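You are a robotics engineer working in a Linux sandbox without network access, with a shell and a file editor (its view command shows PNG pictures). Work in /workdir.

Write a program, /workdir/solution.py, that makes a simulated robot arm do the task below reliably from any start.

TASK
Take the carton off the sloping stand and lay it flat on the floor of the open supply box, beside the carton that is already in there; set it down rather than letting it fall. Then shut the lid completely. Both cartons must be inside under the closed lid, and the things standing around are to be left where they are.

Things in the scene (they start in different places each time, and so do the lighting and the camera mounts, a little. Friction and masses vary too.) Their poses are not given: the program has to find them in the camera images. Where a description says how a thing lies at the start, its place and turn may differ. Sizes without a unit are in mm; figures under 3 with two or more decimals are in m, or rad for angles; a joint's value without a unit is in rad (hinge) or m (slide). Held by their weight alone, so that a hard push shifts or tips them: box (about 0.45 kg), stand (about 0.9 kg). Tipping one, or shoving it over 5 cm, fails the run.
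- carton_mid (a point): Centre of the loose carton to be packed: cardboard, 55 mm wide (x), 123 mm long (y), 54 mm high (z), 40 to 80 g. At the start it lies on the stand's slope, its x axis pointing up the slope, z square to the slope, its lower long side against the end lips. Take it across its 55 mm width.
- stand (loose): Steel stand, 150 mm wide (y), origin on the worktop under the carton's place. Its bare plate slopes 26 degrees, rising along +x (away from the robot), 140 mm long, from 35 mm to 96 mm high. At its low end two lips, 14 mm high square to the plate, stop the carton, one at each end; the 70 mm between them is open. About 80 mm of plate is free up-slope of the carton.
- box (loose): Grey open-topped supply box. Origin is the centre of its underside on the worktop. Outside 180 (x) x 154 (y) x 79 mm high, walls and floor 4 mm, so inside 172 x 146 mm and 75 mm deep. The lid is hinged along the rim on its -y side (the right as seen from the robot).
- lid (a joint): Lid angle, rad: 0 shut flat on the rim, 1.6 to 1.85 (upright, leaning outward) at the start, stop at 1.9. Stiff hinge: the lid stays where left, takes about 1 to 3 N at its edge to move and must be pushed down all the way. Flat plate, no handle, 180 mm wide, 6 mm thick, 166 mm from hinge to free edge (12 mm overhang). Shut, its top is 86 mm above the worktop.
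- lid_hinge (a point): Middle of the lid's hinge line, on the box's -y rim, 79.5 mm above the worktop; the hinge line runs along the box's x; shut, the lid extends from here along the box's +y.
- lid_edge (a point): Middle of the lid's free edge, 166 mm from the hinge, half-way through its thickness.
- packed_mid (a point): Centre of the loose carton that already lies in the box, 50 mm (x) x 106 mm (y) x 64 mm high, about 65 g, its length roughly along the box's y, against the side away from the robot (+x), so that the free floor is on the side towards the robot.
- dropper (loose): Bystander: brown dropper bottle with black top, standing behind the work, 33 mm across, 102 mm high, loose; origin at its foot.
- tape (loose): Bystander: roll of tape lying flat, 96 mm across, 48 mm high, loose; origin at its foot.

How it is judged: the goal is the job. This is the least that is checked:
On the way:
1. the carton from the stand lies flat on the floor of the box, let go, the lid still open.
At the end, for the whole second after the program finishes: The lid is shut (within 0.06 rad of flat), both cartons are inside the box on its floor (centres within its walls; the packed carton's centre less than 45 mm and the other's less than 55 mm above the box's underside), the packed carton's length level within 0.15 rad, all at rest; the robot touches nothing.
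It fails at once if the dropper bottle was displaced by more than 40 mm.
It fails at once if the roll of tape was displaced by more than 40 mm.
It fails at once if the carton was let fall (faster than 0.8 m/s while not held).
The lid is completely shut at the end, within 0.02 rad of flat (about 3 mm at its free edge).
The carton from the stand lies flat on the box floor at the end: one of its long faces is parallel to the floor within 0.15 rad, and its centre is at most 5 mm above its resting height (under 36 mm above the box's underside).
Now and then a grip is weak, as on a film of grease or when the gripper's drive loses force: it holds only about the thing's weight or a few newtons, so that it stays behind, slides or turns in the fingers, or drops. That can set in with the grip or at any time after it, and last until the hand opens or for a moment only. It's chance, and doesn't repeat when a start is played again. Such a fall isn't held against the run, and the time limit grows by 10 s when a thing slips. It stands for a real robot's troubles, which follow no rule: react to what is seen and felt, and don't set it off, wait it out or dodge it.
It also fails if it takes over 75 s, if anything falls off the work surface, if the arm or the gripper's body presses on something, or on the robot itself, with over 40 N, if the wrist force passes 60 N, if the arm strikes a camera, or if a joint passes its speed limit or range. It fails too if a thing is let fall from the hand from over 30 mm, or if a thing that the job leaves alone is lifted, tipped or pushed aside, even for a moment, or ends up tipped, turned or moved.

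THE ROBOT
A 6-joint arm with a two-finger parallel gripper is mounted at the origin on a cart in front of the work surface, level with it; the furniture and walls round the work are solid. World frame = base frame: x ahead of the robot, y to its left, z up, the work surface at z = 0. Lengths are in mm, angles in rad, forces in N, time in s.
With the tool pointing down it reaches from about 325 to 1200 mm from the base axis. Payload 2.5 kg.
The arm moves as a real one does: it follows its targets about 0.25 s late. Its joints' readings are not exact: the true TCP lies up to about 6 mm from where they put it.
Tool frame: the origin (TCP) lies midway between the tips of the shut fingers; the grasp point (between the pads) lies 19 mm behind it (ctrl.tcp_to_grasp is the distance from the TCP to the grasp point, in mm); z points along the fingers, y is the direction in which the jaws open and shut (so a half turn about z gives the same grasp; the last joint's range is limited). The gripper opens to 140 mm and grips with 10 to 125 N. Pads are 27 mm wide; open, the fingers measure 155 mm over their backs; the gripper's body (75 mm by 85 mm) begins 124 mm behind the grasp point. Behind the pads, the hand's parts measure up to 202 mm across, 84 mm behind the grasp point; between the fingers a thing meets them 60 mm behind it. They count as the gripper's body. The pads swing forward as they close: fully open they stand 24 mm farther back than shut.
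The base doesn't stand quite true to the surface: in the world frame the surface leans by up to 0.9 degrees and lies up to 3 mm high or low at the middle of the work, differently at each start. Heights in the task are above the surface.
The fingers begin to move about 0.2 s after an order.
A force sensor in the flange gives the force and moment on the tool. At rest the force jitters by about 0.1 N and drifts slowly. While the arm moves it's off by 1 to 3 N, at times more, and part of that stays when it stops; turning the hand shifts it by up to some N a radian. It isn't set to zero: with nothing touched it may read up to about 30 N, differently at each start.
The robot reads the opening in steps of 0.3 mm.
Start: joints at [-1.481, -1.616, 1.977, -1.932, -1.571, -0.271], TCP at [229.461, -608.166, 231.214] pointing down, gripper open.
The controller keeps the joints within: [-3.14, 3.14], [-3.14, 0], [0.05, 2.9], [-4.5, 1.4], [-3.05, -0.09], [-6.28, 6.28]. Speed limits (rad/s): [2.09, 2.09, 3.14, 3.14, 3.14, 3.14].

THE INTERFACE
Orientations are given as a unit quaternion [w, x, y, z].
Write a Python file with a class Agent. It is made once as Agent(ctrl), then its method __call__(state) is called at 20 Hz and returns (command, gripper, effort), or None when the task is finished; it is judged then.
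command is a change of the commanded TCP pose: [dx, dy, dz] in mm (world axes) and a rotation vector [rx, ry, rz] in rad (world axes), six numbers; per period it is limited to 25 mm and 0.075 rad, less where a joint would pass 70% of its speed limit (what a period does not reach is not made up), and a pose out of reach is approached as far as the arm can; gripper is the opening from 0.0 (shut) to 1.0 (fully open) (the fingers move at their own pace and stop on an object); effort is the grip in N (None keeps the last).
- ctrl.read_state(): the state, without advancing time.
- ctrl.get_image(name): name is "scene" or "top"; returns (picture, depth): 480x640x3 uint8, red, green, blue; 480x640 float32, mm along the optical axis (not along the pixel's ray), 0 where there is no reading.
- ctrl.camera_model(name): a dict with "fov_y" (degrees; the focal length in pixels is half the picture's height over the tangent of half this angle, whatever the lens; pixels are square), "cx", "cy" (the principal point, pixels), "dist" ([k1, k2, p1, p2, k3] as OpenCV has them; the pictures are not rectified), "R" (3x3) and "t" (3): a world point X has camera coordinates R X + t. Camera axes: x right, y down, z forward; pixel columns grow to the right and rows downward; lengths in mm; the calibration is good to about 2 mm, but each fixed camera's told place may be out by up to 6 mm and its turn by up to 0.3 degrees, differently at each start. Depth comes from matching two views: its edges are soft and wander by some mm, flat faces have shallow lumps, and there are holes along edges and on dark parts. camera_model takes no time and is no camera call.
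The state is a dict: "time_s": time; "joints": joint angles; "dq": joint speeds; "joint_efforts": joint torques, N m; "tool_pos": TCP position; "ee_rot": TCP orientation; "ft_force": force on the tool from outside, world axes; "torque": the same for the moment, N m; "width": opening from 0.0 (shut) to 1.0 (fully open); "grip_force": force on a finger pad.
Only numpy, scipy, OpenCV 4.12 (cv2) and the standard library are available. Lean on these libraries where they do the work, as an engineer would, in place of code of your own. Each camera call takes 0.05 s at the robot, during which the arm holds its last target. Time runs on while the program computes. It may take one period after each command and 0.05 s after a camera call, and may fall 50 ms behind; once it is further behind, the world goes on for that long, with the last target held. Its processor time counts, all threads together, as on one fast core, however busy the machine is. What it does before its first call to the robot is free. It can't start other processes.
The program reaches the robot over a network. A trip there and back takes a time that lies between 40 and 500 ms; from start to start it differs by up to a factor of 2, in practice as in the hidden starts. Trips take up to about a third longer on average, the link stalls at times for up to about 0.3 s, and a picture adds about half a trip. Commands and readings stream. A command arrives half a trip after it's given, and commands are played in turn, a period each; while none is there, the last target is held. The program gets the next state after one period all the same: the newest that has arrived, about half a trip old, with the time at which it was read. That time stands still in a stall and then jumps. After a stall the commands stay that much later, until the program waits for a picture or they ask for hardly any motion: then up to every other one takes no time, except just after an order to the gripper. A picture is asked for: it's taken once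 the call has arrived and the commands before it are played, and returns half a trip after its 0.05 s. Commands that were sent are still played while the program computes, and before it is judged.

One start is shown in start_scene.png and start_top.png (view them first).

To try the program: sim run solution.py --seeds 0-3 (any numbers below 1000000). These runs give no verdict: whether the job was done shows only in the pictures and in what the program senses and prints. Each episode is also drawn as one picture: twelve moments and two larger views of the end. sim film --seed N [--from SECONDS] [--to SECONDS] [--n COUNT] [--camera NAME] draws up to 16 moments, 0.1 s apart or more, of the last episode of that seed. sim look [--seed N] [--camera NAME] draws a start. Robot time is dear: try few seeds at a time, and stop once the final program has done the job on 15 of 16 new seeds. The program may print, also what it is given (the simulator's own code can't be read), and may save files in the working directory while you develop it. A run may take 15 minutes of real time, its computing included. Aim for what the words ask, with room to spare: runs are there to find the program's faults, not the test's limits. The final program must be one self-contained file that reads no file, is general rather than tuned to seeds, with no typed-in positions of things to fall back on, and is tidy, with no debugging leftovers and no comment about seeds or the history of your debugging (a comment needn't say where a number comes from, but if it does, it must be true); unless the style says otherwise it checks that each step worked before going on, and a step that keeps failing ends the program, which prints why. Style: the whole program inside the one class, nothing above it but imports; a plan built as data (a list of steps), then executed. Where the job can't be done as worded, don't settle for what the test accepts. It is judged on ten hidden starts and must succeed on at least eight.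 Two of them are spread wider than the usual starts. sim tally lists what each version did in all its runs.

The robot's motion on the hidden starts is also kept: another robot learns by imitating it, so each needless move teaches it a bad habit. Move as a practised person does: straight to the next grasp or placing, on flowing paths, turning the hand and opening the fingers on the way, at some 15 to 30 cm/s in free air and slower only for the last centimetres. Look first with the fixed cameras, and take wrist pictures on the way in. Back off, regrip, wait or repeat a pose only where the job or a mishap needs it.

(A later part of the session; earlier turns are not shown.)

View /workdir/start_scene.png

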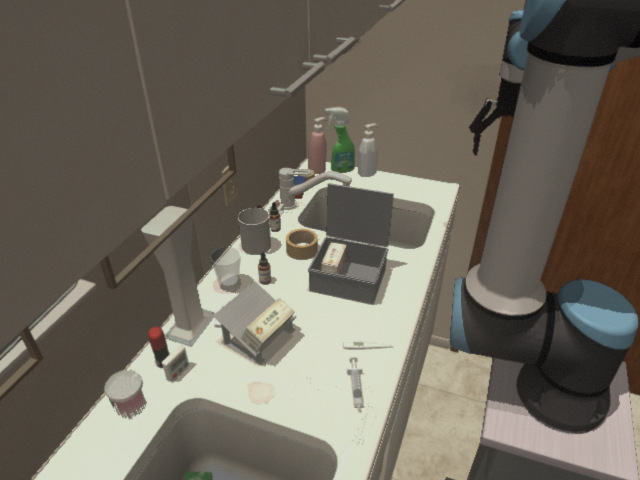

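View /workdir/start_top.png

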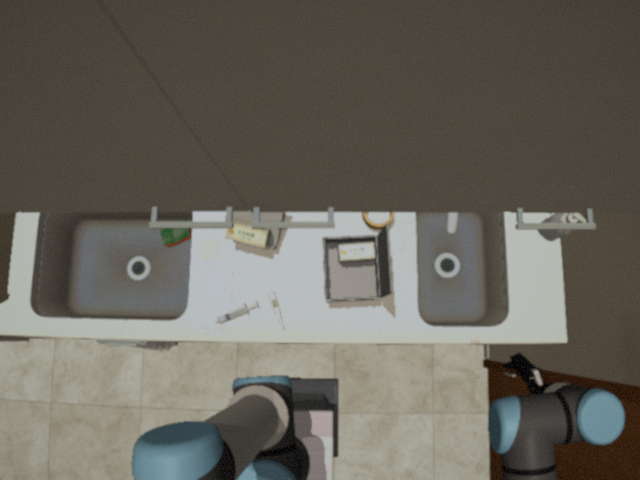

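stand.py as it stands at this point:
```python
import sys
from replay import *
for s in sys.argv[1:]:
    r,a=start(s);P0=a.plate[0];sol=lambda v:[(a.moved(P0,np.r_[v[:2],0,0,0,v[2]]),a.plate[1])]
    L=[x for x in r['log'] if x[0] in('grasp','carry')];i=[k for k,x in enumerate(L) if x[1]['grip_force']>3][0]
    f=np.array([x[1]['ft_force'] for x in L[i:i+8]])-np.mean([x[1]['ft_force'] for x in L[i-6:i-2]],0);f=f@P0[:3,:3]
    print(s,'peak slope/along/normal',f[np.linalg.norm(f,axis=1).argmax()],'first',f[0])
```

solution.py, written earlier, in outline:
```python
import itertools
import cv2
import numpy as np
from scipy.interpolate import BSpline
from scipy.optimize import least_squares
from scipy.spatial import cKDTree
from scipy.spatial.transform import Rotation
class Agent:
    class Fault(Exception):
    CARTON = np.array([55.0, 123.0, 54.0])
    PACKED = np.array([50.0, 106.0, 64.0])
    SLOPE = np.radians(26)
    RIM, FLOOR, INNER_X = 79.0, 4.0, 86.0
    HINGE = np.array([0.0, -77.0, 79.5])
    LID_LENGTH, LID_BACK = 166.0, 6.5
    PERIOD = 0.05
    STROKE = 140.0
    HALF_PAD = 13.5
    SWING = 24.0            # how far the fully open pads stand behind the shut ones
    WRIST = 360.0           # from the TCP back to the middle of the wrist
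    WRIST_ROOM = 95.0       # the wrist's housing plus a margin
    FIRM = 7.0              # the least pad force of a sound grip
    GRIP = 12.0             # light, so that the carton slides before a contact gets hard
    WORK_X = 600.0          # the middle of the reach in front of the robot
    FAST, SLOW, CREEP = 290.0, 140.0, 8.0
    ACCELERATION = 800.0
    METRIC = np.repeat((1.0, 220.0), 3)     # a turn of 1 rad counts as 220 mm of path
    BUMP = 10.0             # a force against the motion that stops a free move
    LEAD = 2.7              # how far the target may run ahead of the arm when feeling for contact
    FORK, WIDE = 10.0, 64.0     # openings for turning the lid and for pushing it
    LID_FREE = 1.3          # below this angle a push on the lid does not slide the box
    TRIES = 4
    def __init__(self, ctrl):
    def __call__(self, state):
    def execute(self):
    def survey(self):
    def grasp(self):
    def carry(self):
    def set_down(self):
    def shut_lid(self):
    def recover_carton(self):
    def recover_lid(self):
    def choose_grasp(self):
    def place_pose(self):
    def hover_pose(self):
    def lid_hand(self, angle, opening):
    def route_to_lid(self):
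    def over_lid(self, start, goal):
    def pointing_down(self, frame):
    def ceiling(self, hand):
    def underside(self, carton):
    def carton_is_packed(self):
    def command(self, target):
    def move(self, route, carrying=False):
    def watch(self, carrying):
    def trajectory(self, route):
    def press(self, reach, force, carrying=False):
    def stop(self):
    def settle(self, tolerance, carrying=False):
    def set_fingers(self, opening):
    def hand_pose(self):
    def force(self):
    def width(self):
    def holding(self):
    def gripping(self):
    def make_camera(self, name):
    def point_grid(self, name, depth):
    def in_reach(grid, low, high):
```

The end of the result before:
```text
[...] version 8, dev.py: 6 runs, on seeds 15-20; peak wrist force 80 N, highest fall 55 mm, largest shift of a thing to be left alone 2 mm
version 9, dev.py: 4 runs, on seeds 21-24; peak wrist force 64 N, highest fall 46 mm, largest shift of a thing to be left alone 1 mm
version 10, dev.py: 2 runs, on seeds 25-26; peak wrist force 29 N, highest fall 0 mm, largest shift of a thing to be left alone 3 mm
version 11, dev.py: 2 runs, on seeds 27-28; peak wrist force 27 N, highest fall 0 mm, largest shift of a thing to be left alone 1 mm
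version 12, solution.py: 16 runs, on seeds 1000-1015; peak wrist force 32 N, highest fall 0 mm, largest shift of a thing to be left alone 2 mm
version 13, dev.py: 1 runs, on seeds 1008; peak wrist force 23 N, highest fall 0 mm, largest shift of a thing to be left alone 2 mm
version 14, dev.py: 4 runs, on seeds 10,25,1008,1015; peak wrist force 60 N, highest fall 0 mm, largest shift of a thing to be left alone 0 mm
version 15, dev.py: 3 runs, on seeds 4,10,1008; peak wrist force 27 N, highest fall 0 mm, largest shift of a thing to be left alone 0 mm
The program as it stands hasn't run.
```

```bash
cd /workdir && sed -n 255,540p solution.py | cat -n | sed 's/^ *\([0-9]*\)/\1/' 
```

```bash
cd /workdir && python3 stand.py 10 4 1008; python3 chk.py 10 4 1008; cat show.py
```

```text
1	    def place_pose(self):
2	        """The hand pose that puts the held carton in the middle of the box's free floor."""
3	        box = self.box_pose()
4	        packed_side = self.box[4] - self.PACKED[0] / 2 - 1
5	        spot = box @ self.pose(((packed_side - self.INNER_X) / 2, 0, self.FLOOR + self.CARTON[2] / 2))
6	        down = self.pointing_down(box)
7	        # The hand leans to level a carton that has turned, but hardly towards the lid.
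8	        length = down[:3, :3] @ self.hold[:3, 1]
9	        tilt = np.arctan(length[2] / length[1])
10	        pitch = np.clip(-tilt, -0.45, self.box[3] - 1.55)
11	        return spot @ self.pose(turn=(pitch, 0, 0)) @ down @ self.pose(-self.hold[:3, 3])
12	
13	    def hover_pose(self):
14	        """The placing pose, raised until the carton clears the rim."""
15	        place = self.place_pose()
16	        return self.raised(place, self.RIM + 16 - self.underside(place @ self.hold))
17	
18	    def lid_hand(self, angle, opening):
19	        """The hand pose that holds the lid at an angle, with one finger behind it and one before it.
20	
21	        A plain push on the outward-leaning lid can slide the box instead. Narrowly forked
22	        fingers that roll with the lid turn it regardless. Once it leans inwards, a push
23	        presses the box down: the fingers part and roll back, and the rear one goes on alone.
24	        """
25	        box = self.box_pose()
26	        # At the lid's height the wrist would meet the cabinet, so the hand leans back as far as needed.
27	        farthest = max((box @ (0, y, 0, 1))[0] for y in (-140, 0))
28	        lean = np.arcsin(np.clip((farthest + self.WRIST_ROOM - self.cabinet_front) / self.WRIST, 0, 0.7))
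29	        aligned = np.pi / 2 + 0.08 - angle
30	        roll = min(aligned, np.interp(angle, (0, self.LID_FREE), (-0.2, 0.4)))
31	        overlap = np.interp(angle, (0, self.LID_FREE), (39, 33))
32	        slant = min(angle, np.pi / 2 - roll)
33	        fingertip = self.lid_edge(angle) - overlap * np.array([0, np.cos(slant), np.sin(slant)])
34	        swing = self.SWING * (opening / self.STROKE) ** 2
35	        to_tcp = self.pose((0, opening / 2, self.HALF_PAD * np.sin(lean)), (0, -lean, 0)) @ self.pose((0, 0, -swing))
36	        # Judging the side from short of a quarter turn makes the hand always turn the same way.
37	        across = self.pose(turn=(0, 0, np.pi / 2)) @ self.pointing_down(box @ self.pose(turn=(0, 0, 1.2)))
38	        return box @ self.pose(fingertip, (-roll, 0, 0)) @ to_tcp @ across
39	
40	    def route_to_lid(self):
41	        """Out of the box, turning the hand on the way up, and down astride the lid's edge."""
42	        box, start = self.box_pose(), self.target
43	        astride = self.lid_hand(self.box[3], self.FORK)
44	        rolled = np.pi / 2 + 0.08 - self.box[3]
45	        outward = box[:3, :3] @ (0, np.sin(rolled), np.cos(rolled))
46	        near, above = (self.pose(height * outward) @ astride for height in (48, 74))
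47	        route = []
48	        if start[2, 3] < self.RIM:
49	            route += [(self.raised(start, self.RIM - 10 - start[2, 3]), 1.3 * self.SLOW),
50	                      (self.raised(start, self.RIM + 25 - start[2, 3]), self.FAST)]
51	        if start[2, 3] < near[2, 3] - 15:
52	            change = self.change(start, above)
53	            route += [(self.moved(start, change * (0.15, 0.15, 0.65, 0.45, 0.45, 0.45)), self.FAST, self.WIDE),
54	                      (self.moved(start, change * (0.5, 0.4, 1.0, 0.85, 0.85, 0.85)), self.FAST)]
55	        return route + [(above, self.FAST, self.WIDE), (near, self.SLOW), (astride, self.SLOW)]
56	
57	    def over_lid(self, start, goal):
58	        """Route poses that lift the hand over the open lid, if that stands in the way."""
59	        box = self.box_pose()
60	        _, edge_y, edge_z = self.lid_edge(self.box[3])
61	        a, b = self.local(box, start[:3, 3]), self.local(box, goal[:3, 3])
62	        if (a[1] - edge_y) * (b[1] - edge_y) > 0:
63	            return []
64	        crossing, margin = (edge_y - a[1]) / (b[1] - a[1]), 100 / abs(b[1] - a[1])
65	        shares = np.clip((crossing - margin, crossing + margin), 0.05, 0.95)
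66	        if min(abs(a[0] + share * (b[0] - a[0])) for share in shares) > 190:
67	            return []
68	        poses = [self.moved(start, share * self.change(start, goal)) for share in shares]
69	        return [self.raised(pose, edge_z + 40 - pose[2, 3]) for pose in poses]
70	
71	    def pointing_down(self, frame):
72	        """The turn from a frame to a hand pointing down its z with the jaws along its x.
73	
74	        Of the two such turns, this is the one nearer to the hand's present one.
75	        """
76	        side = np.copysign(1.0, frame[:3, 0] @ self.target[:3, 1])
77	        return np.array([[0, side, 0, 0], [side, 0, 0, 0], [0, 0, -1, 0], [0, 0, 0, 1]])
78	
79	    def ceiling(self, hand):
80	        """The TCP height up to which the wrist stays below the cabinet."""
81	        return self.cabinet_bottom - self.WRIST_ROOM + self.WRIST * hand[2, 2]
82	
83	    def underside(self, carton):
84	        """The height of the carton's lowest corner."""
85	        return self.corners((carton, self.CARTON))[:, 2].min()
86	
87	    def carton_is_packed(self):
88	        """Whether the carton was last seen lying on a long face on the floor of the box."""
89	        x, y, z = self.local(self.box_pose(), self.carton[:3, 3])
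90	        flat = abs(self.carton[2, 1]) < 0.2 and abs(self.carton[2, [0, 2]]).min() < 0.25
91	        return flat and abs(x) < 65 and abs(y) < 55 and z < self.FLOOR + self.CARTON[2] / 2 + 7
92	
93	    # ----------------------------------------------------------------- motion
94	
95	    def command(self, target):
96	        """The command that takes the commanded pose to the target."""
97	        change = self.change(self.target, target).reshape(2, 3) @ self.worktop[:3, :3].T
98	        self.target = target
99	        return change.ravel(), self.opening / self.STROKE, self.GRIP
100	
101	    def move(self, route, carrying=False):
102	        """Follow a spline drawn by (pose, speed[, opening]) points; stop on a bump or a loss."""
103	        start = self.target
104	        for change, progress in self.trajectory(route):
105	            for point in route[:int(progress + 0.5)]:
106	                self.opening = point[2] if len(point) > 2 else self.opening
107	            yield from self.watch(carrying)
108	            yield self.command(self.moved(start, change))
109	
110	    def watch(self, carrying):
111	        """Stop if something resists the hand or the carton is gone; track the force sensor's drift."""
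112	        load = self.force() - self.unloaded
113	        ahead = (self.target - self.hand_pose())[:3, 3]
114	        resistance = -load @ ahead / max(np.linalg.norm(ahead), 10)
115	        if resistance > self.BUMP:
116	            yield from self.stop()
117	            raise self.Fault(f"the hand met something ({resistance:.0f} N)")
118	        if carrying and not self.holding():
119	            if ahead[2] < -5:
120	                yield from self.stop()
121	            raise self.Fault("the carton slipped out of the fingers")
122	        if np.linalg.norm(load) < 5:
123	            self.unloaded += 0.1 * load
124	
125	    def trajectory(self, route):
126	        """For each period, the change from the present target and the progress in route points."""
127	        points = [np.r_[np.zeros(6), route[0][1], 0]]
128	        for number, (pose, speed, *_) in enumerate(route, 1):
129	            points.append(np.r_[self.change(self.target, pose) * self.METRIC, speed, number])
130	        degree = min(2, len(route))
131	        knots = np.r_[[0] * degree, np.linspace(0, 1, len(points) - degree + 1), [1] * degree]
132	        curve = BSpline(knots, points, degree)(np.linspace(0, 1, 40 * len(points)))
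133	        steps = np.diff(curve[:, :6], axis=0)
134	        lengths = np.linalg.norm(steps, axis=1) + 1e-6
135	        along = np.r_[0, np.cumsum(lengths)]
136	        bend = np.linalg.norm(np.diff(steps / lengths[:, None], axis=0), axis=1) / lengths[1:]
137	        squared = np.r_[0, np.minimum(curve[1:-1, 6] ** 2, 1.5 * self.ACCELERATION / (bend + 1e-9)), 0]
138	        ramp = 2 * self.ACCELERATION * along
139	        squared = np.minimum(np.minimum.accumulate(squared - ramp) + ramp,
140	                             np.minimum.accumulate((squared + ramp)[::-1])[::-1] - ramp)
141	        speeds = np.sqrt(np.maximum(squared, 1e-4))
142	        times = np.r_[0, np.cumsum(2 * lengths / (speeds[1:] + speeds[:-1]))]
143	        ticks = np.linspace(0, times[-1], int(times[-1] / self.PERIOD) + 2)[1:]
144	        samples = np.column_stack([np.interp(ticks, times, column) for column in curve.T])
145	        return [(row[:6] / self.METRIC, row[7]) for row in samples]
146	
147	    def press(self, reach, force, carrying=False):
148	        """Creep down by at most `reach` until the force is felt; returns whether it was."""
149	        top, bottom = self.target[2, 3], self.target[2, 3] - reach
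150	        for _ in range(int(3 * reach / self.CREEP / self.PERIOD) + 20):
151	            height = self.hand_pose()[2, 3]
152	            if height > top + 6:
153	                # The lagging arm is still too high for the contact that is sought.
154	                yield from self.watch(carrying)
155	            elif (self.force() - self.unloaded)[2] > force:
156	                yield from self.stop()
157	                return True
158	            elif height < bottom + 1:
159	                break
160	            lowest = max(bottom, height - self.LEAD)
161	            step = np.clip(self.target[2, 3] - lowest, 0, self.CREEP * self.PERIOD)
162	            yield self.command(self.raised(self.target, -step))
163	        return False
164	
165	    def stop(self):
166	        """Take the target back to where the arm was last read."""
167	        start = self.target
168	        change = self.change(start, self.hand_pose())
169	        count = int(np.linalg.norm(change * self.METRIC) / 16) + 1
170	        for done in range(1, count + 1):
171	            yield self.command(self.moved(start, change * done / count))
172	
173	    def settle(self, tolerance, carrying=False):
174	        """Wait for the lagging arm to come this near to its target."""
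175	        for _ in range(30):
176	            if carrying:
177	                yield from self.watch(carrying)
178	            if np.linalg.norm((self.hand_pose() - self.target)[:3, 3]) < tolerance:
179	                return
180	            yield self.command(self.target)
181	        self.target = self.hand_pose()
182	
183	    def set_fingers(self, opening):
184	        """Order an opening and wait until the fingers reach it, grip firmly or come to a stop."""
185	        self.opening = opening
186	        widths = [self.width()]
187	        for period in range(30):
188	            # The hand eases back while closing, or it would press the carton into its support.
189	            ease = 0.7 if opening == 0 and period < 10 else 0.0
190	            yield self.command(self.target @ self.pose((0, 0, -ease)))
191	            widths.append(self.width())
192	            stopped = abs(widths[-1] - widths[0]) > 5 and np.ptp(widths[-9:]) < 1
193	            if self.gripping() or stopped or abs(widths[-1] - opening) < 3:
194	                return
195	
196	    def hand_pose(self):
197	        hand = self.pose(self.state["tool_pos"])
198	        hand[:3, :3] = Rotation.from_quat(np.roll(self.state["ee_rot"], -1)).as_matrix()
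199	        return np.linalg.inv(self.worktop) @ hand
200	
201	    def force(self):
202	        return np.array(self.state["ft_force"])
203	
204	    def width(self):
205	        return self.state["width"] * self.STROKE
206	
207	    def holding(self):
208	        """Whether the carton keeps the closing fingers apart."""
209	        return self.opening == 0 and self.width() > self.CARTON[0] - 6
210	
211	    def gripping(self):
212	        """Whether the carton is held squarely and firmly."""
213	        return self.holding() and self.width() < self.CARTON[0] + 4 and self.state["grip_force"] > self.FIRM
214	
215	    # ------------------------------------------------------------- perception
216	
217	    def make_camera(self, name):
218	        """Each pixel's ray, with the camera's pose as told and as corrected."""
219	        model = self.ctrl.camera_model(name)
220	        focal = 240 / np.tan(np.radians(model["fov_y"]) / 2)
221	        matrix = np.array([[focal, 0, model["cx"]], [0, focal, model["cy"]], [0, 0, 1]])
222	        pixels = np.dstack(np.meshgrid(np.arange(640.0), np.arange(480.0))).reshape(-1, 1, 2)
223	        rays = cv2.undistortPoints(pixels, matrix, np.array(model["dist"], float)).reshape(480, 640, 2)
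224	        told = self.pose(model["t"])
225	        told[:3, :3] = model["R"]
226	        told = np.linalg.inv(told)
227	        return {"rays": np.dstack([rays, np.ones((480, 640))]).astype(np.float32), "told": told, "pose": told}
228	
229	    def point_grid(self, name, depth):
230	        """A point for each pixel; one without a reading lies at the camera."""
231	        camera = self.cameras[name]
232	        return cv2.transform(camera["rays"] * depth[..., None], camera["pose"][:3])
233	
234	    @staticmethod
235	    def in_reach(grid, low, high):
236	        """Which points lie in front of the robot, between two heights."""
237	        return cv2.inRange(grid, (300, -550, low), (900, 550, high)) > 0
238	
239	    def view(self, name, depth, sharp, low=10, high=270):
240	        """The points above the worktop and the camera's place; `sharp` leaves out smeared edges."""
241	        grid = self.point_grid(name, depth)
242	        keep = self.in_reach(grid, low, high)
243	        if sharp:
244	            keep &= cv2.morphologyEx(depth, cv2.MORPH_GRADIENT, np.ones((3, 3), np.uint8)) < 35
245	        return grid[keep].astype(float), self.cameras[name]["pose"][:3, 3]
246	
247	    def look(self, *names):
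248	        """Fresh depth pictures by camera name; the state is brought up to their time."""
249	        depths = {name: self.ctrl.get_image(name)[1] for name in names}
250	        self.state = self.ctrl.read_state()
251	        return depths
252	
253	    def without_hand(self, depths):
254	        """Sharp views of the pictures, with the hand's own points left out."""
255	        hand = self.hand_solids(self.hand_pose(), self.width())
256	        views = [self.view(name, depth, sharp=True) for name, depth in depths.items()]
257	        return [(points[self.distance(points, hand) > 11], eye) for points, eye in views]
258	
259	    def level_cameras(self, depths):
260	        """Correct each camera by the worktop it sees, and place the worktop by both."""
261	        hand = self.worktop @ self.target
262	        planes = []
263	        for name, camera in self.cameras.items():
264	            camera["pose"] = camera["told"]
265	            points = self.view(name, depths[name], False, -25, 25)[0][::7]
266	            if len(points) < 500:
267	                raise self.Fault(f"the {name} camera does not see the worktop")
268	            terms = np.c_[points[:, :2] - (self.WORK_X, 0), np.ones(len(points))]
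269	            near = np.ones(len(points), bool)
270	            for tolerance in (10, 6, 5, 5):
271	                plane = np.linalg.lstsq(terms[near], points[near, 2], rcond=None)[0]
272	                near = abs(points[:, 2] - terms @ plane) < tolerance
273	            planes.append(plane)
274	            camera["pose"] = np.linalg.inv(self.plane_pose(plane)) @ camera["told"]
275	        # The worktop's height strays less than the cameras' do, so their reading counts only in part.
276	        self.worktop = self.plane_pose(np.mean(planes, axis=0) * (1, 1, 0.3))
277	        self.target = np.linalg.inv(self.worktop) @ hand
278	
279	    def plane_pose(self, plane):
280	        """The frame of a plane given as (slope along x, slope along y, height at WORK_X)."""
281	        return self.pose((self.WORK_X, 0, plane[2]), (plane[1], -plane[0], 0)) @ self.pose((-self.WORK_X, 0, 0))
282	
283	    def find_box(self, depths, grid, normals):
284	        """Find the box by its upright lid, and bring both cameras to agree on its place."""
285	        scales = (1, 1, 0.01, 0.01, 1, 1)
286	        scene, top = (self.view(name, depths[name], sharp=False) for name in ("scene", "top"))
```

```text
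10 peak slope/along/normal [ 0.58 -0.98 14.96] first [ 0.58 -0.98 14.96]
4 peak slope/along/normal [ 1.81 -1.04 19.91] first [ 1.81 -1.04 19.91]
1008 peak slope/along/normal [-0.84  0.47 -0.8 ] first [-0.01 -0.1   0.09]
10 {'cab': 28, 'lid_sur': 212, 'lid_gra': 53, 'lid_car': 78, 'rim': 24, 'lid_set': 59, 'lid_over': 18} peak {'survey': 1, 'grasp': 3, 'carry': 14, 'set down': 26, 'shut lid': 22}
   box [ 482.7 -238.6] moved [-1.9  6. ] 0.007 lid 1.83 -> 0.000 hold [  3.2  -3.8 -10. ] lidz -0.5 [('survey', 0.4), ('grasp', 4.6), ('carry', 6.8), ('set down', 9.3), ('shut lid', 16.2)]
   placed [-28.2  -0.1  32.1] tilt 0.04 0.02 floor tcp 23.2 pred 21.0
4 {'cab': 22, 'lid_sur': 309, 'lid_gra': 92, 'lid_car': 64, 'rim': 22, 'lid_set': 48, 'lid_over': 18} peak {'survey': 0, 'grasp': 4, 'carry': 18, 'set down': 25, 'shut lid': 18}
   box [ 618.6 -236.3] moved [0. 0.] 0.000 lid 1.70 -> -0.011 hold [  2.9  -0.2 -12.5] lidz -0.9 [('survey', 0.5), ('grasp', 5.3), ('carry', 7.9), ('set down', 10.4), ('shut lid', 17.6)]
   placed [-25.1   3.8  30.7] tilt 0.00 0.00 floor tcp 22.0 pred 18.5
1008 {'cab': 46, 'lid_sur': 182, 'lid_gra': 47, 'lid_car': 78, 'rim': 22, 'lid_set': 55, 'lid_over': 20} peak {'survey': 1, 'grasp': 3, 'carry': 3, 'set down': 29, 'shut lid': 25}
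   box [ 468.9 -290.3] moved [3.4 8.4] 0.013 lid 1.82 -> -0.004 hold [  1.3  -3.1 -13.9] lidz -0.2 [('survey', 0.4), ('grasp', 4.6), ('carry', 7.1), ('set down', 9.6), ('shut lid', 16.4)]
   placed [-29.2   0.7  33.1] tilt -0.02 0.04 floor tcp 20.2 pred 17.1
import sys,pickle,numpy as np
np.set_printoptions(linewidth=200,precision=1,suppress=True)
r=pickle.load(open('data/r%s.pkl'%sys.argv[1],'rb'));Wi=np.linalg.inv(r['worktop'])
t0,t1=map(float,sys.argv[2:4]);k=int(sys.argv[4]) if len(sys.argv)>4 else 1
f0=r['log'][0][1]['ft_force']
for ph,st,T,o in r['log'][::k]:
    if t0<=st['time_s']<=t1: print('%-8s %.2f'%(ph,st['time_s']),T[:3,3],(Wi@np.r_[st['tool_pos'],1])[:3],st['ft_force']-f0,'%.0f %.1f %.1f'%(o,st['width']*140,st['grip_force']))
```

```bash
cd /workdir && python3 show.py 10 3.7 5.3; python3 show.py 4 4.4 6.0; python3 show.py 1008 3.8 5.2
```

```text
grasp    3.74 [547.6 -10.1  86.9] [523.7  -8.8 138.6] [2.5 1.4 0.6] 106 106.0 0.0
grasp    3.79 [550.  -11.2  81.4] [527.7  -7.7 131.1] [1.2 1.1 0.1] 106 106.0 0.0
grasp    3.84 [552.3 -12.3  76.2] [531.4  -7.3 123.7] [ 1.1 -0.3  0.5] 106 106.0 0.0
grasp    3.88 [554.5 -13.3  71.3] [534.2  -7.4 117.6] [ 1.   0.8 -0.4] 106 106.0 0.0
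grasp    3.94 [556.4 -14.1  67.1] [538.   -7.8 109.5] [ 1.8  1.7 -0.5] 106 106.0 0.0
grasp    3.98 [557.5 -14.6  64.6] [540.6  -8.4 103.9] [ 2.2  1.5 -0.9] 106 106.0 0.0
grasp    4.03 [557.9 -14.8  63.5] [543.4  -9.2  97.6] [ 1.5  1.3 -1.3] 106 106.0 0.0
grasp    4.08 [557.7 -14.7  64.2] [546.1 -10.1  91.5] [ 1.2  1.7 -0.8] 0 106.0 0.0
grasp    4.13 [557.4 -14.6  64.8] [548.6 -11.   85.8] [ 1.8  1.7 -1.1] 0 106.0 0.0
grasp    4.18 [557.1 -14.5  65.4] [550.8 -11.9  80.7] [ 1.6  0.7 -0.2] 0 106.0 0.0
grasp    4.24 [556.8 -14.3  66. ] [552.9 -12.7  75.6] [ 1.3  1.6 -0.4] 0 106.0 0.0
grasp    4.29 [556.5 -14.2  66.7] [554.3 -13.3  72.2] [ 1.2  1.4 -0.6] 0 106.0 0.0
grasp    4.33 [556.3 -14.1  67.3] [555.1 -13.6  70.2] [ 0.9  1.1 -0.4] 0 106.0 0.0
grasp    4.39 [556.  -13.9  67.9] [555.8 -13.9  68.3] [ 1.7  0.2 -0.8] 0 102.0 0.0
grasp    4.44 [555.7 -13.8  68.6] [556.2 -14.1  67.4] [ 1.3  0.1 -1.2] 0 89.9 0.0
grasp    4.48 [555.4 -13.7  69.2] [556.4 -14.2  67. ] [ 1.4  0.3 -0.6] 0 79.5 0.0
grasp    4.54 [555.1 -13.6  69.8] [556.4 -14.2  66.8] [ 1.4  0.2 -0.8] 0 64.8 0.0
carry    4.58 [555.1 -13.6  70.8] [556.4 -14.1  66.9] [-4.6  2.3 13. ] 0 55.0 12.4
carry    4.63 [555.1 -13.6  73.7] [556.3 -14.1  67.1] [ 1.   0.5 -1.3] 0 55.0 12.2
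carry    4.68 [555.1 -13.6  78.6] [556.1 -14.   67.5] [ 0.7  0.5 -1.6] 0 55.0 12.2
carry    4.74 [555.1 -13.6  85.5] [555.9 -13.9  68. ] [ 0.9  0.6 -1.8] 0 55.0 12.2
carry    4.78 [555.1 -13.6  93.9] [555.7 -13.8  68.5] [ 0.3  1.  -2.1] 0 55.0 12.2
carry    4.83 [555.1 -13.6 103. ] [555.5 -13.7  69.3] [ 1.   0.8 -1.1] 0 55.0 12.2
carry    4.88 [555.1 -13.6 110.8] [555.3 -13.7  70.7] [ 0.8  1.3 -2.1] 0 55.0 12.2
carry    4.94 [554.6 -14.8 117.1] [555.2 -13.6  73.6] [ 1.5  1.5 -1.8] 0 55.0 12.2
carry    4.98 [553.  -18.4 122.9] [555.2 -13.6  76.6] [ 0.7  1.4 -2.7] 0 55.0 12.2
carry    5.04 [550.4 -24.5 128. ] [555.2 -13.6  82.3] [ 0.9 -0.4 -2. ] 0 55.0 12.2
carry    5.08 [546.8 -32.7 132.3] [555.3 -13.7  87.1] [ 1.5  0.7 -2.2] 0 55.0 12.2
carry    5.13 [542.6 -42.4 135.7] [555.4 -13.8  93.5] [ 0.4  0.8 -1.9] 0 55.0 12.2
carry    5.18 [538.1 -52.6 138.2] [555.3 -14.5  99.9] [ 0.5  2.3 -2.2] 0 55.0 12.2
carry    5.24 [533.5 -63.  140. ] [554.5 -16.3 107.2] [ 1.1  2.1 -1.1] 0 55.0 12.2
carry    5.28 [528.8 -73.7 141.4] [553.6 -18.7 112.1] [ 0.8  1.5 -1. ] 0 55.0 12.2
grasp    4.41 [565.8  94.   66.7] [536.3  97.2 127.6] [-1.3  1.6 -0. ] 106 106.0 0.0
grasp    4.45 [567.1  93.7  64. ] [538.2  97.5 124.3] [-1.2  1.4 -0.7] 106 106.0 0.0
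grasp    4.51 [567.5  93.7  63.1] [541.2  97.5 118.7] [-0.1  1.9 -1.1] 106 106.0 0.0
grasp    4.56 [567.2  93.7  63.7] [543.9  97.4 113.2] [-0.9  2.9 -1.6] 0 106.0 0.0
grasp    4.61 [566.9  93.8  64.4] [546.7  97.1 107.5] [-0.1  1.6 -0.9] 0 106.0 0.0
grasp    4.66 [566.6  93.8  65. ] [549.6  96.7 101.7] [ 0.5  1.9 -1.5] 0 106.0 0.0
grasp    4.71 [566.3  93.9  65.6] [552.4  96.3  95.9] [ 0.1  1.7 -1.2] 0 106.0 0.0
grasp    4.76 [566.   93.9  66.3] [555.   95.8  90.3] [ 0.   0.8 -0.7] 0 106.0 0.0
grasp    4.81 [565.7  94.   66.9] [557.6  95.4  84.9] [-0.2  0.9 -0.7] 0 106.0 0.0
grasp    4.86 [565.4  94.   67.5] [559.9  95.   79.9] [ 0.3  2.1 -0.5] 0 106.0 0.0
grasp    4.91 [565.1  94.1  68.2] [561.9  94.7  75.6] [ 0.2  1.6 -2.2] 0 106.0 0.0
grasp    4.96 [564.8  94.2  68.8] [563.4  94.4  72.1] [-0.9  1.5 -1.6] 0 106.0 0.0
grasp    5.01 [564.5  94.2  69.4] [564.5  94.2  69.7] [-0.5  2.2 -2.1] 0 106.0 0.0
grasp    5.05 [564.5  94.2  69.4] [565.1  94.1  68.2] [-0.2  2.  -2. ] 0 105.1 0.0
grasp    5.11 [564.5  94.2  69.4] [565.6  94.   67.1] [-0.8  2.1 -2. ] 0 91.9 0.0
grasp    5.16 [564.5  94.2  69.4] [565.8  93.9  66.6] [-0.4  2.  -1.9] 0 79.5 0.0
grasp    5.21 [564.5  94.2  69.4] [565.9  93.9  66.4] [-0.3  2.  -1.5] 0 67.1 0.0
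carry    5.26 [564.5  94.2  70.4] [565.8  94.   66.4] [-7.8  2.2 16.8] 0 55.0 12.6
carry    5.31 [564.5  94.2  73.3] [565.8  94.   66.7] [-0.2  1.6 -1.6] 0 55.0 12.2
carry    5.36 [564.5  94.2  78.2] [565.5  94.   67.1] [-0.7  2.1 -1.8] 0 55.0 12.2
carry    5.41 [564.5  94.2  85. ] [565.3  94.1  67.5] [-0.4  2.  -1.7] 0 55.0 12.2
carry    5.46 [564.5  94.2  93.4] [565.1  94.1  67.9] [-0.3  1.8 -1.6] 0 55.0 12.2
carry    5.51 [564.5  94.2 102.5] [564.9  94.1  68.3] [-0.3  1.8 -1.4] 0 55.0 12.2
carry    5.56 [564.5  94.2 110.1] [564.8  94.2  68.6] [-0.4  2.  -2. ] 0 55.0 12.2
carry    5.61 [564.6  93.  116.1] [564.7  94.2  68.9] [-0.3  1.9 -2.2] 0 55.0 12.2
carry    5.66 [565.   88.6 121.7] [564.6  94.2  69.5] [-0.7  2.3 -2.9] 0 55.0 12.2
carry    5.71 [565.5  81.3 126.7] [564.5  94.2  70.8] [-0.2  1.7 -2.1] 0 55.0 12.2
carry    5.76 [566.3  71.4 130.8] [564.4  94.2  73. ] [-0.5  1.9 -2.9] 0 55.0 12.2
carry    5.81 [567.2  59.6 134.3] [564.4  94.2  76.4] [-0.1  1.6 -2.3] 0 55.0 12.2
carry    5.86 [568.1  47.  136.8] [564.5  94.2  81.1] [-0.5  1.  -2.9] 0 55.0 12.2
carry    5.91 [569.1  34.1 138.8] [564.6  94.2  86.8] [-1.2  1.7 -2.5] 0 55.0 12.2
carry    5.96 [570.1  21.  140.4] [564.8  94.   93. ] [-0.7  1.8 -2.4] 0 55.0 12.2
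grasp    3.84 [532.5  37.8  75. ] [508.7  32.4 124.8] [ 1.2 -0.4 -0.4] 106 106.0 0.0
grasp    3.89 [534.9  37.8  70.1] [512.4  33.9 117.6] [ 1.  -0.5  1.3] 106 106.0 0.0
grasp    3.94 [537.   37.8  65.8] [515.9  35.  110.5] [0.9 0.7 0.3] 106 106.0 0.0
grasp    3.99 [538.2  37.8  63.3] [519.3  35.7 103.8] [ 1.3 -0.2  0.8] 106 106.0 0.0
grasp    4.04 [538.7  37.8  62.2] [522.4  36.3  97.4] [0.5 0.3 0.9] 106 106.0 0.0
grasp    4.09 [538.4  37.8  62.9] [525.3  36.6  91.3] [ 1.3 -0.3  1.2] 0 106.0 0.0
grasp    4.14 [538.1  37.8  63.5] [528.1  36.9  85.6] [ 1.7 -0.3  0.4] 0 106.0 0.0
grasp    4.19 [537.8  37.8  64.1] [530.6  37.1  80.3] [ 1.4 -0.4 -0.2] 0 106.0 0.0
grasp    4.24 [537.5  37.8  64.7] [532.7  37.3  75.7] [1.6 0.1 0.4] 0 106.0 0.0
grasp    4.29 [537.2  37.8  65.4] [534.3  37.4  72. ] [ 1.3 -0.2  0.2] 0 106.0 0.0
grasp    4.34 [536.9  37.8  66. ] [535.4  37.5  69.3] [ 1.1 -0.3 -0. ] 0 106.0 0.0
grasp    4.39 [536.6  37.8  66.6] [536.2  37.6  67.5] [ 1.9  0.1 -0.1] 0 105.1 0.0
grasp    4.44 [536.3  37.8  67.3] [536.7  37.7  66.4] [ 0.9 -0.   0.2] 0 94.2 0.0
grasp    4.49 [536.   37.8  67.9] [537.   37.7  65.7] [ 1.2 -0.3  0.3] 0 81.5 0.0
grasp    4.54 [535.7  37.8  68.5] [537.1  37.7  65.6] [ 0.9 -0.2  0.3] 0 69.1 0.0
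grasp    4.59 [535.7  37.8  68.5] [537.   37.8  65.6] [ 0.8 -0.3  0.5] 0 56.7 0.0
carry    4.64 [535.7  37.8  69.5] [536.9  37.7  65.8] [ 1.2 -0.2  0.2] 0 55.0 12.2
carry    4.69 [535.7  37.8  72.4] [536.7  37.8  66.1] [1.7 0.1 0.1] 0 55.0 12.2
carry    4.74 [535.7  37.8  77.3] [536.5  37.8  66.6] [ 1.3  0.  -0.2] 0 55.0 12.2
carry    4.79 [535.7  37.8  84.1] [536.3  37.8  67. ] [ 1.3 -0.2 -0.3] 0 55.0 12.2
carry    4.84 [535.7  37.8  92.4] [536.1  37.8  67.5] [ 1.4 -0.  -0.3] 0 55.0 12.2
carry    4.89 [535.7  37.8 101.4] [536.   37.8  68.1] [ 1.3  0.  -0.7] 0 55.0 12.2
carry    4.94 [535.7  37.8 109.1] [535.8  37.8  69.3] [ 0.9  0.3 -1. ] 0 55.0 12.2
carry    4.99 [535.4  36.8 115.1] [535.7  37.8  71.5] [ 0.3  0.2 -0.6] 0 55.0 12.2
carry    5.04 [534.2  33.  120.8] [535.7  37.8  74.7] [ 0.8 -0.1 -1.4] 0 55.0 12.2
carry    5.09 [532.2  26.3 125.8] [535.7  37.8  79.2] [ 1.1  0.3 -0.7] 0 55.0 12.2
carry    5.14 [529.4  17.1 130.1] [535.8  37.7  84.7] [ 0.8  0.4 -1. ] 0 55.0 12.2
carry    5.19 [526.    6.  133.6] [536.   37.6  90.9] [1.1 0.1 0.2] 0 55.0 12.2
```

```bash
cd /workdir && cat > cab.py <<'E'
import sys,pickle,numpy as np
from scipy.spatial.transform import Rotation as Rot
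from solution import Agent
np.set_printoptions(linewidth=200,precision=2,suppress=True)
A=Agent.__new__(Agent)
def fk(q):
    d=[180.7,0,0,174.15,119.85,116.55];a=[0,-612.7,-571.55,0,0,0];al=[np.pi/2,0,0,np.pi/2,-np.pi/2,0];T=A.pose(turn=(0,0,np.pi));o=[]
    for i in range(6): T=T@A.pose((0,0,d[i]),(0,0,q[i]))@A.pose((a[i],0,0),(al[i],0,0));o.append(T)
    return o
s=sys.argv[1]
r=pickle.load(open('data/r%s.pkl'%s,'rb'));Wi=np.linalg.inv(r['worktop']);box=r['marks'][0][2]['box'];print(box)
B=A.pose((*box[:2],0),(0,0,box[2]))
cab=[(A.pose((585+200,0,628+300)),(400,3000,600)),(A.pose((570,0,660)),(44,3000,18))]
L=[x for x in r['log'] if x[0]=='shut lid'];f0=L[0][1]['ft_force']
for ph,st,T,o in L[::2]:
    F=[Wi@x for x in fk(st['joints'])]
    pts=np.array([F[4][:3,3]-F[4][:3,2]*25,F[4][:3,3],F[3][:3,3],F[2][:3,3]+F[2][:3,2]*39])
    d=A.distance(pts,cab)-58
    print('%.2f'%st['time_s'],A.local(B,(Wi@np.r_[st['tool_pos'],1])[:3]).round(),'w %3.0f/%3.0f'%(o,st['width']*140),'cab',d.round(),pts[d.argmin()].round(),(st['ft_force']-f0).round())
E
python3 cab.py 4; python3 cab.py 10
```

```text
[ 618.6  -236.3    -0.17    1.7    53.03  -10.2 ]
10.16 [-30.   3.  22.] w  66/ 66 cab [164. 189. 205. 244.] [ 590. -229.  406.] [0. 0. 0.]
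10.50 [-30.   3.  22.] w  66/ 66 cab [164. 189. 205. 243.] [ 590. -229.  406.] [-0. -0.  0.]
10.60 [-30.   3.  22.] w  66/ 66 cab [164. 189. 205. 243.] [ 590. -229.  406.] [-0. -0. -0.]
10.70 [-30.   3.  23.] w  66/ 66 cab [163. 188. 204. 243.] [ 590. -229.  407.] [ 0. -0. -1.]
10.80 [-30.   3.  27.] w  66/ 66 cab [159. 184. 200. 240.] [ 590. -229.  411.] [ 1. -1. -1.]
10.90 [-30.   3.  35.] w  66/ 66 cab [150. 175. 192. 232.] [ 590. -229.  420.] [-1.  0. -1.]
11.00 [-30.   3.  49.] w  66/ 66 cab [137. 162. 180. 221.] [ 590. -229.  433.] [ 0.  1. -1.]
11.10 [-29.   3.  64.] w  66/ 66 cab [122. 147. 166. 207.] [ 590. -229.  448.] [-0.  1. -0.]
11.20 [-29.   2.  78.] w  66/ 66 cab [107. 132. 153. 196.] [ 590. -228.  463.] [ 0. -0. -1.]
11.30 [-29.   2.  92.] w  64/ 66 cab [ 93. 118. 143. 186.] [ 587. -226.  477.] [-0. -0. -1.]
11.40 [-29.   0. 107.] w  64/ 66 cab [ 79. 104. 135. 179.] [ 582. -223.  491.] [ 0.  0. -1.]
11.50 [-28.  -1. 122.] w  64/ 66 cab [ 65.  90. 129. 175.] [ 574. -218.  506.] [ 2. -0. -1.]
11.60 [-28.  -3. 137.] w  64/ 66 cab [ 52.  77. 126. 173.] [ 564. -213.  519.] [-0. -0. -2.]
11.70 [-27.  -6. 151.] w  64/ 64 cab [ 42.  65. 122. 174.] [ 553. -209.  533.] [ 0. -0. -2.]
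11.80 [-26.  -8. 166.] w  64/ 64 cab [ 35.  56. 119. 176.] [ 541. -206.  546.] [ 1. -1. -0.]
11.90 [-25. -11. 181.] w  64/ 64 cab [ 32.  50. 118. 180.] [ 529. -205.  558.] [-1. -2.  0.]
12.00 [-24. -14. 196.] w  64/ 64 cab [ 29.  46. 118. 184.] [ 516. -205.  570.] [ 1. -3. -0.]
12.10 [-23. -18. 211.] w  64/ 64 cab [ 24.  42. 118. 190.] [ 504. -208.  582.] [ 0. -2. -0.]
12.20 [-22. -22. 226.] w  64/ 64 cab [ 22.  37. 119. 195.] [ 491. -212.  594.] [ 1. -1. -1.]
12.30 [-21. -26. 241.] w  64/ 64 cab [ 25.  35. 121. 202.] [ 479. -218.  606.] [-0. -2. -1.]
12.40 [-19. -32. 256.] w  64/ 64 cab [ 30.  35. 123. 209.] [ 467. -227.  616.] [ 2. -3. -0.]
12.50 [-16. -40. 269.] w  64/ 64 cab [ 38.  38. 125. 216.] [ 456. -239.  625.] [ 1. -2.  0.]
12.60 [-13. -52. 279.] w  64/ 64 cab [ 46.  43. 128. 222.] [ 456. -259.  608.] [ 1. -1.  0.]
12.70 [ -9. -66. 284.] w  64/ 64 cab [ 53.  49. 131. 229.] [ 449. -278.  610.] [ 2. -2.  0.]
12.80 [ -5. -80. 285.] w  64/ 64 cab [ 59.  54. 133. 234.] [ 444. -297.  608.] [ 2. -3. -0.]
12.90 [ -3. -90. 282.] w  64/ 64 cab [ 63.  60. 137. 238.] [ 441. -310.  603.] [ 2. -4.  1.]
13.00 [ -1. -96. 274.] w  64/ 64 cab [ 67.  65. 142. 243.] [ 439. -317.  594.] [ 3. -2.  1.]
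13.10 [ -0. -98. 262.] w  10/ 64 cab [ 72.  72. 148. 248.] [ 438. -320.  582.] [ 2. -2.  0.]
13.20 [  0. -99. 250.] w  10/ 64 cab [ 78.  79. 155. 253.] [ 426. -320.  591.] [ 3. -2. -0.]
13.30 [  0. -98. 237.] w  10/ 64 cab [ 83.  87. 163. 258.] [ 427. -317.  578.] [ 2. -3.  0.]
13.40 [  0. -95. 227.] w  10/ 64 cab [ 87.  92. 169. 261.] [ 429. -307.  569.] [ 1. -3. -1.]
13.50 [  0. -89. 222.] w  10/ 48 cab [ 87.  93. 173. 261.] [ 432. -288.  564.] [ 1. -4. -0.]
13.60 [  0. -81. 219.] w  10/ 23 cab [ 85.  93. 177. 260.] [ 438. -260.  560.] [ 1. -5.  2.]
13.70 [  1. -71. 217.] w  10/ 10 cab [ 84.  93. 181. 258.] [ 444. -228.  555.] [ 1. -3.  2.]
13.80 [  1. -62. 215.] w  64/ 10 cab [ 84.  94. 187. 258.] [ 449. -196.  550.] [ 2. -3.  2.]
13.90 [  1. -53. 214.] w  64/ 10 cab [ 85.  96. 192. 257.] [ 453. -170.  544.] [ 2. -2.  2.]
13.99 [  1. -43. 211.] w  64/ 10 cab [ 88.  99. 196. 258.] [ 456. -150.  538.] [ 2. -3.  3.]
14.10 [  2. -26. 206.] w  64/ 10 cab [ 91. 104. 202. 258.] [ 460. -130.  531.] [ 1. -2.  2.]
14.20 [  2.  -9. 199.] w  64/ 26 cab [ 95. 108. 206. 259.] [ 462. -116.  525.] [ 2. -2.  2.]
14.30 [  2.   7. 192.] w  64/ 51 cab [ 98. 111. 208. 261.] [ 463. -109.  521.] [ 2. -2.  1.]
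14.40 [  3.  22. 184.] w  64/ 64 cab [101. 115. 211. 263.] [ 463. -109.  516.] [ 3. -3.  3.]
14.50 [  3.  36. 174.] w  64/ 64 cab [107. 121. 215. 267.] [ 463. -113.  510.] [ 2. -3.  5.]
14.60 [  3.  48. 163.] w  64/ 64 cab [114. 128. 220. 273.] [ 462. -121.  502.] [ 2. -2.  3.]
14.70 [  3.  59. 150.] w  64/ 64 cab [124. 138. 228. 281.] [ 460. -131.  491.] [ 1. -1.  2.]
14.80 [  3.  67. 137.] w  64/ 64 cab [136. 149. 236. 290.] [ 458. -144.  479.] [ 3. -3.  3.]
14.90 [  3.  73. 125.] w  64/ 64 cab [148. 160. 245. 299.] [ 456. -157.  466.] [ 3. -1.  0.]
15.00 [  2.  77. 115.] w  64/ 64 cab [160. 171. 253. 308.] [ 454. -170.  454.] [ 2. -3.  0.]
15.10 [  2.  79. 107.] w  64/ 64 cab [168. 180. 259. 315.] [ 452. -181.  445.] [ 2. -4. -0.]
15.20 [  2.  80. 103.] w  64/ 64 cab [174. 186. 263. 320.] [ 450. -188.  439.] [ 2. -4.  0.]
15.30 [  2.  80. 101.] w  64/ 64 cab [177. 189. 265. 322.] [ 450. -191.  436.] [ 2. -3. -0.]
15.40 [  2.  81. 100.] w  64/ 64 cab [178. 190. 266. 323.] [ 449. -193.  435.] [ 2. -4.  1.]
15.50 [ 2. 81. 99.] w  64/ 64 cab [179. 191. 267. 324.] [ 449. -194.  434.] [ 2. -3.  0.]
15.60 [ 2. 81. 99.] w  64/ 64 cab [179. 191. 267. 324.] [ 449. -195.  433.] [ 2. -3.  1.]
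15.70 [ 2. 81. 98.] w  64/ 64 cab [180. 192. 268. 325.] [ 449. -195.  433.] [ 2. -3.  1.]
15.80 [ 2. 81. 97.] w  64/ 64 cab [181. 193. 268. 325.] [ 449. -195.  432.] [ 2. -3.  1.]
15.90 [ 2. 81. 97.] w  64/ 64 cab [181. 193. 269. 326.] [ 449. -195.  431.] [ 2. -3.  1.]
16.00 [ 2. 81. 96.] w  64/ 64 cab [182. 194. 269. 326.] [ 449. -195.  431.] [ 2. -3.  0.]
16.10 [ 2. 81. 96.] w  64/ 64 cab [182. 194. 270. 326.] [ 449. -195.  430.] [ 1. -3.  0.]
16.20 [ 2. 81. 95.] w  64/ 64 cab [183. 195. 270. 327.] [ 449. -195.  429.] [ 1. -3.  0.]
16.30 [ 2. 81. 94.] w  64/ 64 cab [183. 195. 271. 327.] [ 449. -195.  429.] [ 1. -3.  0.]
16.40 [ 2. 81. 94.] w  64/ 64 cab [184. 196. 272. 328.] [ 449. -195.  428.] [-0. -3.  4.]
16.50 [ 3. 81. 93.] w  64/ 64 cab [184. 196. 272. 328.] [ 449. -195.  428.] [-2. -1. 10.]
16.60 [ 3. 81. 93.] w  64/ 64 cab [184. 197. 272. 328.] [ 449. -195.  427.] [-3. -1. 14.]
16.70 [ 3. 81. 93.] w  64/ 64 cab [185. 197. 273. 329.] [ 449. -195.  427.] [-4.  0. 17.]
16.80 [ 3. 81. 93.] w  64/ 64 cab [184. 196. 272. 328.] [ 449. -195.  428.] [-1. -1. 10.]
16.90 [ 3. 81. 95.] w  64/ 64 cab [183. 195. 271. 327.] [ 449. -195.  430.] [ 2. -3. -1.]
17.00 [  2.  81. 101.] w  64/ 64 cab [177. 189. 265. 322.] [ 449. -195.  436.] [ 2. -2. -2.]
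17.10 [  3.  81. 113.] w  64/ 64 cab [168. 179. 255. 314.] [ 449. -195.  447.] [ 2. -3. -1.]
17.20 [  3.  81. 127.] w  64/ 64 cab [156. 168. 244. 304.] [ 449. -195.  461.] [ 3. -2.  0.]
17.29 [  3.  81. 138.] w  64/ 64 cab [146. 158. 235. 297.] [ 449. -195.  472.] [ 2. -3.  1.]
[ 482.7  -238.59    0.17    1.83   54.95   10.84]
9.12 [-32.   3.  23.] w  66/ 65 cab [200. 222. 264. 329.] [ 451. -241.  407.] [0. 0. 0.]
9.39 [-32.   3.  23.] w  66/ 66 cab [200. 222. 264. 329.] [ 451. -241.  408.] [ 0. -0. -1.]
9.49 [-32.   3.  23.] w  66/ 66 cab [200. 222. 264. 329.] [ 451. -241.  408.] [ 0. -0. -1.]
9.59 [-32.   3.  25.] w  66/ 66 cab [199. 220. 262. 327.] [ 451. -241.  409.] [ 0.  1. -1.]
9.69 [-32.   3.  31.] w  66/ 66 cab [194. 215. 258. 323.] [ 451. -241.  415.] [-0.  1. -1.]
9.79 [-32.   3.  42.] w  66/ 66 cab [185. 206. 249. 316.] [ 451. -241.  426.] [-0.  0. -1.]
9.90 [-32.   3.  57.] w  66/ 66 cab [171. 192. 236. 305.] [ 451. -242.  442.] [ 1.  1. -1.]
9.99 [-32.   3.  71.] w  66/ 66 cab [160. 181. 225. 297.] [ 451. -242.  455.] [-1.  1. -1.]
10.09 [-32.   2.  84.] w  66/ 66 cab [149. 170. 215. 289.] [ 450. -242.  469.] [-1.  0. -1.]
10.20 [-32.   1.  99.] w  64/ 66 cab [137. 158. 205. 282.] [ 448. -245.  484.] [ 0.  1. -1.]
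10.30 [-31.  -1. 114.] w  64/ 66 cab [126. 147. 196. 277.] [ 445. -249.  498.] [0. 1. 0.]
10.39 [-30.  -3. 127.] w  64/ 66 cab [117. 137. 189. 273.] [ 442. -253.  511.] [ 2.  1. -1.]
10.49 [-30.  -6. 142.] w  64/ 65 cab [109. 128. 181. 269.] [ 438. -260.  526.] [ 1. -0. -1.]
10.59 [-29. -10. 156.] w  64/ 64 cab [101. 119. 174. 265.] [ 434. -267.  540.] [-0.  1. -1.]
10.69 [-28. -13. 170.] w  64/ 64 cab [ 94. 110. 167. 262.] [ 432. -275.  554.] [-1. -0. -1.]
10.80 [-26. -18. 186.] w  64/ 64 cab [ 86. 100. 159. 258.] [ 429. -285.  569.] [-0. -0.  0.]
10.89 [-25. -22. 200.] w  64/ 64 cab [ 80.  93. 153. 254.] [ 428. -294.  582.] [-1.  0. -1.]
10.99 [-23. -27. 215.] w  64/ 64 cab [ 74.  84. 145. 249.] [ 428. -304.  596.] [ 1.  0. -2.]
11.10 [-21. -33. 231.] w  64/ 64 cab [ 67.  75. 137. 244.] [ 429. -317.  611.] [0. 0. 0.]
11.20 [-18. -40. 245.] w  64/ 64 cab [ 61.  67. 130. 239.] [ 431. -330.  625.] [-0.  0. -0.]
11.29 [-16. -49. 258.] w  64/ 64 cab [ 56.  59. 123. 234.] [ 435. -344.  636.] [ 1. -1. -1.]
11.39 [-13. -63. 268.] w  64/ 64 cab [ 50.  51. 115. 227.] [ 440. -362.  646.] [0. 0. 0.]
11.49 [ -9. -79. 275.] w  64/ 64 cab [ 43.  43. 106. 219.] [ 447. -384.  652.] [ 1. -1. -0.]
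11.59 [ -6. -96. 277.] w  64/ 64 cab [ 37.  37.  98. 212.] [ 456. -400.  629.] [ 2. -2.  1.]
11.69 [  -3. -110.  275.] w  64/ 64 cab [ 31.  32.  92. 207.] [ 459. -420.  651.] [ 1. -2. -0.]
11.80 [  -1. -118.  269.] w  64/ 64 cab [ 28.  31.  89. 204.] [ 462. -430.  644.] [ 1. -2. -0.]
11.90 [  -1. -121.  259.] w  64/ 64 cab [ 28.  33.  89. 203.] [ 464. -433.  634.] [ 1. -2. -0.]
12.00 [  -0. -121.  247.] w  10/ 64 cab [ 31.  39.  91. 204.] [ 464. -434.  622.] [ 2. -2. -0.]
12.10 [  -0. -119.  234.] w  10/ 64 cab [ 36.  47.  96. 207.] [ 464. -431.  609.] [ 2. -2. -1.]
12.20 [   0. -116.  223.] w  10/ 64 cab [ 42.  54. 102. 211.] [ 463. -423.  599.] [ 2. -3. -1.]
12.30 [   0. -110.  217.] w  10/ 62 cab [ 47.  60. 109. 216.] [ 460. -406.  595.] [ 2. -3. -2.]
12.40 [   0. -103.  214.] w  10/ 37 cab [ 50.  63. 117. 222.] [ 456. -379.  594.] [ 1. -5.  1.]
12.50 [  0. -94. 213.] w  10/ 13 cab [ 55.  66. 127. 229.] [ 451. -345.  595.] [ 1. -5.  2.]
12.59 [  1. -85. 213.] w  10/ 10 cab [ 60.  71. 138. 237.] [ 445. -311.  594.] [ 2. -4.  2.]
12.69 [  1. -75. 212.] w  10/ 10 cab [ 67.  78. 151. 246.] [ 439. -271.  590.] [ 2. -3.  0.]
12.80 [  1. -64. 211.] w  64/ 10 cab [ 76.  86. 166. 256.] [ 432. -231.  584.] [ 2. -2.  2.]
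12.89 [  1. -54. 210.] w  64/ 10 cab [ 84.  94. 178. 264.] [ 427. -203.  578.] [ 3. -2.  2.]
13.00 [  1. -38. 205.] w  64/ 10 cab [ 93. 103. 190. 273.] [ 421. -175.  570.] [ 2. -2.  2.]
13.09 [  1. -23. 199.] w  64/ 11 cab [ 99. 110. 198. 278.] [ 418. -157.  563.] [ 1. -1.  1.]
13.19 [  1.  -6. 192.] w  64/ 35 cab [105. 116. 204. 283.] [ 415. -145.  557.] [ 1. -1.  1.]
13.29 [  1.  10. 185.] w  64/ 59 cab [108. 120. 207. 285.] [ 414. -140.  553.] [ 2. -1.  1.]
13.40 [  1.  26. 175.] w  64/ 64 cab [110. 123. 208. 286.] [ 415. -143.  548.] [ 1. -1.  3.]
13.49 [  1.  39. 166.] w  64/ 64 cab [113. 127. 208. 286.] [ 416. -150.  542.] [ 2. -1.  3.]
13.59 [  1.  51. 154.] w  64/ 64 cab [117. 132. 208. 287.] [ 418. -161.  533.] [ 1. -2.  2.]
13.69 [  1.  61. 141.] w  64/ 64 cab [123. 139. 209. 289.] [ 420. -174.  522.] [ 1. -0.  2.]
13.80 [  1.  70. 128.] w  64/ 64 cab [131. 149. 211. 290.] [ 423. -190.  509.] [ 1. -1.  1.]
13.89 [  1.  74. 117.] w  64/ 64 cab [139. 157. 212. 292.] [ 426. -204.  497.] [ 2.  0. -0.]
13.99 [  1.  78. 107.] w  64/ 64 cab [146. 165. 214. 293.] [ 428. -218.  486.] [ 1. -1.  0.]
14.09 [  1.  80. 101.] w  64/ 64 cab [152. 172. 215. 294.] [ 430. -229.  477.] [ 1. -2. -0.]
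14.19 [ 1. 81. 97.] w  64/ 64 cab [156. 175. 216. 295.] [ 431. -235.  472.] [ 1. -2. -0.]
14.29 [ 1. 81. 96.] w  64/ 64 cab [158. 177. 216. 295.] [ 431. -238.  470.] [ 0. -2.  0.]
14.39 [ 1. 82. 95.] w  64/ 64 cab [159. 178. 216. 295.] [ 431. -240.  468.] [ 1. -2.  0.]
14.49 [ 1. 82. 94.] w  64/ 64 cab [159. 179. 216. 296.] [ 431. -241.  468.] [ 1. -2.  0.]
14.59 [ 1. 82. 94.] w  64/ 64 cab [160. 179. 217. 296.] [ 432. -241.  467.] [ 1. -2. -0.]
14.70 [ 1. 82. 93.] w  64/ 64 cab [160. 180. 217. 296.] [ 432. -241.  466.] [ 1. -2.  0.]
14.79 [ 1. 82. 92.] w  64/ 64 cab [161. 181. 218. 297.] [ 432. -242.  466.] [ 1. -1. -0.]
14.89 [ 1. 82. 92.] w  64/ 64 cab [161. 181. 218. 297.] [ 432. -242.  465.] [ 1. -2.  0.]
14.99 [ 1. 82. 91.] w  64/ 64 cab [162. 182. 219. 297.] [ 432. -242.  464.] [ 1. -1. -0.]
15.10 [ 1. 82. 90.] w  64/ 64 cab [163. 182. 219. 298.] [ 432. -242.  464.] [ 2. -1. -0.]
15.19 [ 1. 82. 90.] w  64/ 64 cab [163. 183. 219. 298.] [ 432. -242.  463.] [-0. -1.  5.]
15.29 [ 1. 82. 89.] w  64/ 64 cab [163. 183. 220. 298.] [ 432. -242.  463.] [-4.  1. 14.]
15.39 [ 1. 81. 89.] w  64/ 64 cab [164. 183. 220. 298.] [ 432. -242.  462.] [-5.  2. 21.]
15.49 [ 1. 81. 89.] w  64/ 64 cab [163. 183. 220. 298.] [ 432. -242.  463.] [-3.  2. 15.]
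15.59 [ 1. 82. 90.] w  64/ 64 cab [162. 182. 219. 298.] [ 432. -242.  464.] [ 1. -1. -1.]
15.69 [ 1. 82. 96.] w  64/ 64 cab [158. 177. 215. 295.] [ 432. -242.  469.] [ 0. -2. -1.]
15.79 [  1.  82. 107.] w  64/ 64 cab [149. 168. 207. 289.] [ 432. -242.  480.] [ 2. -1. -2.]
15.89 [  1.  81. 120.] w  64/ 64 cab [137. 156. 198. 281.] [ 432. -242.  494.] [ 1. -1. -1.]
16.00 [  1.  81. 134.] w  64/ 64 cab [127. 145. 189. 275.] [ 432. -242.  507.] [ 1. -1.  1.]
```

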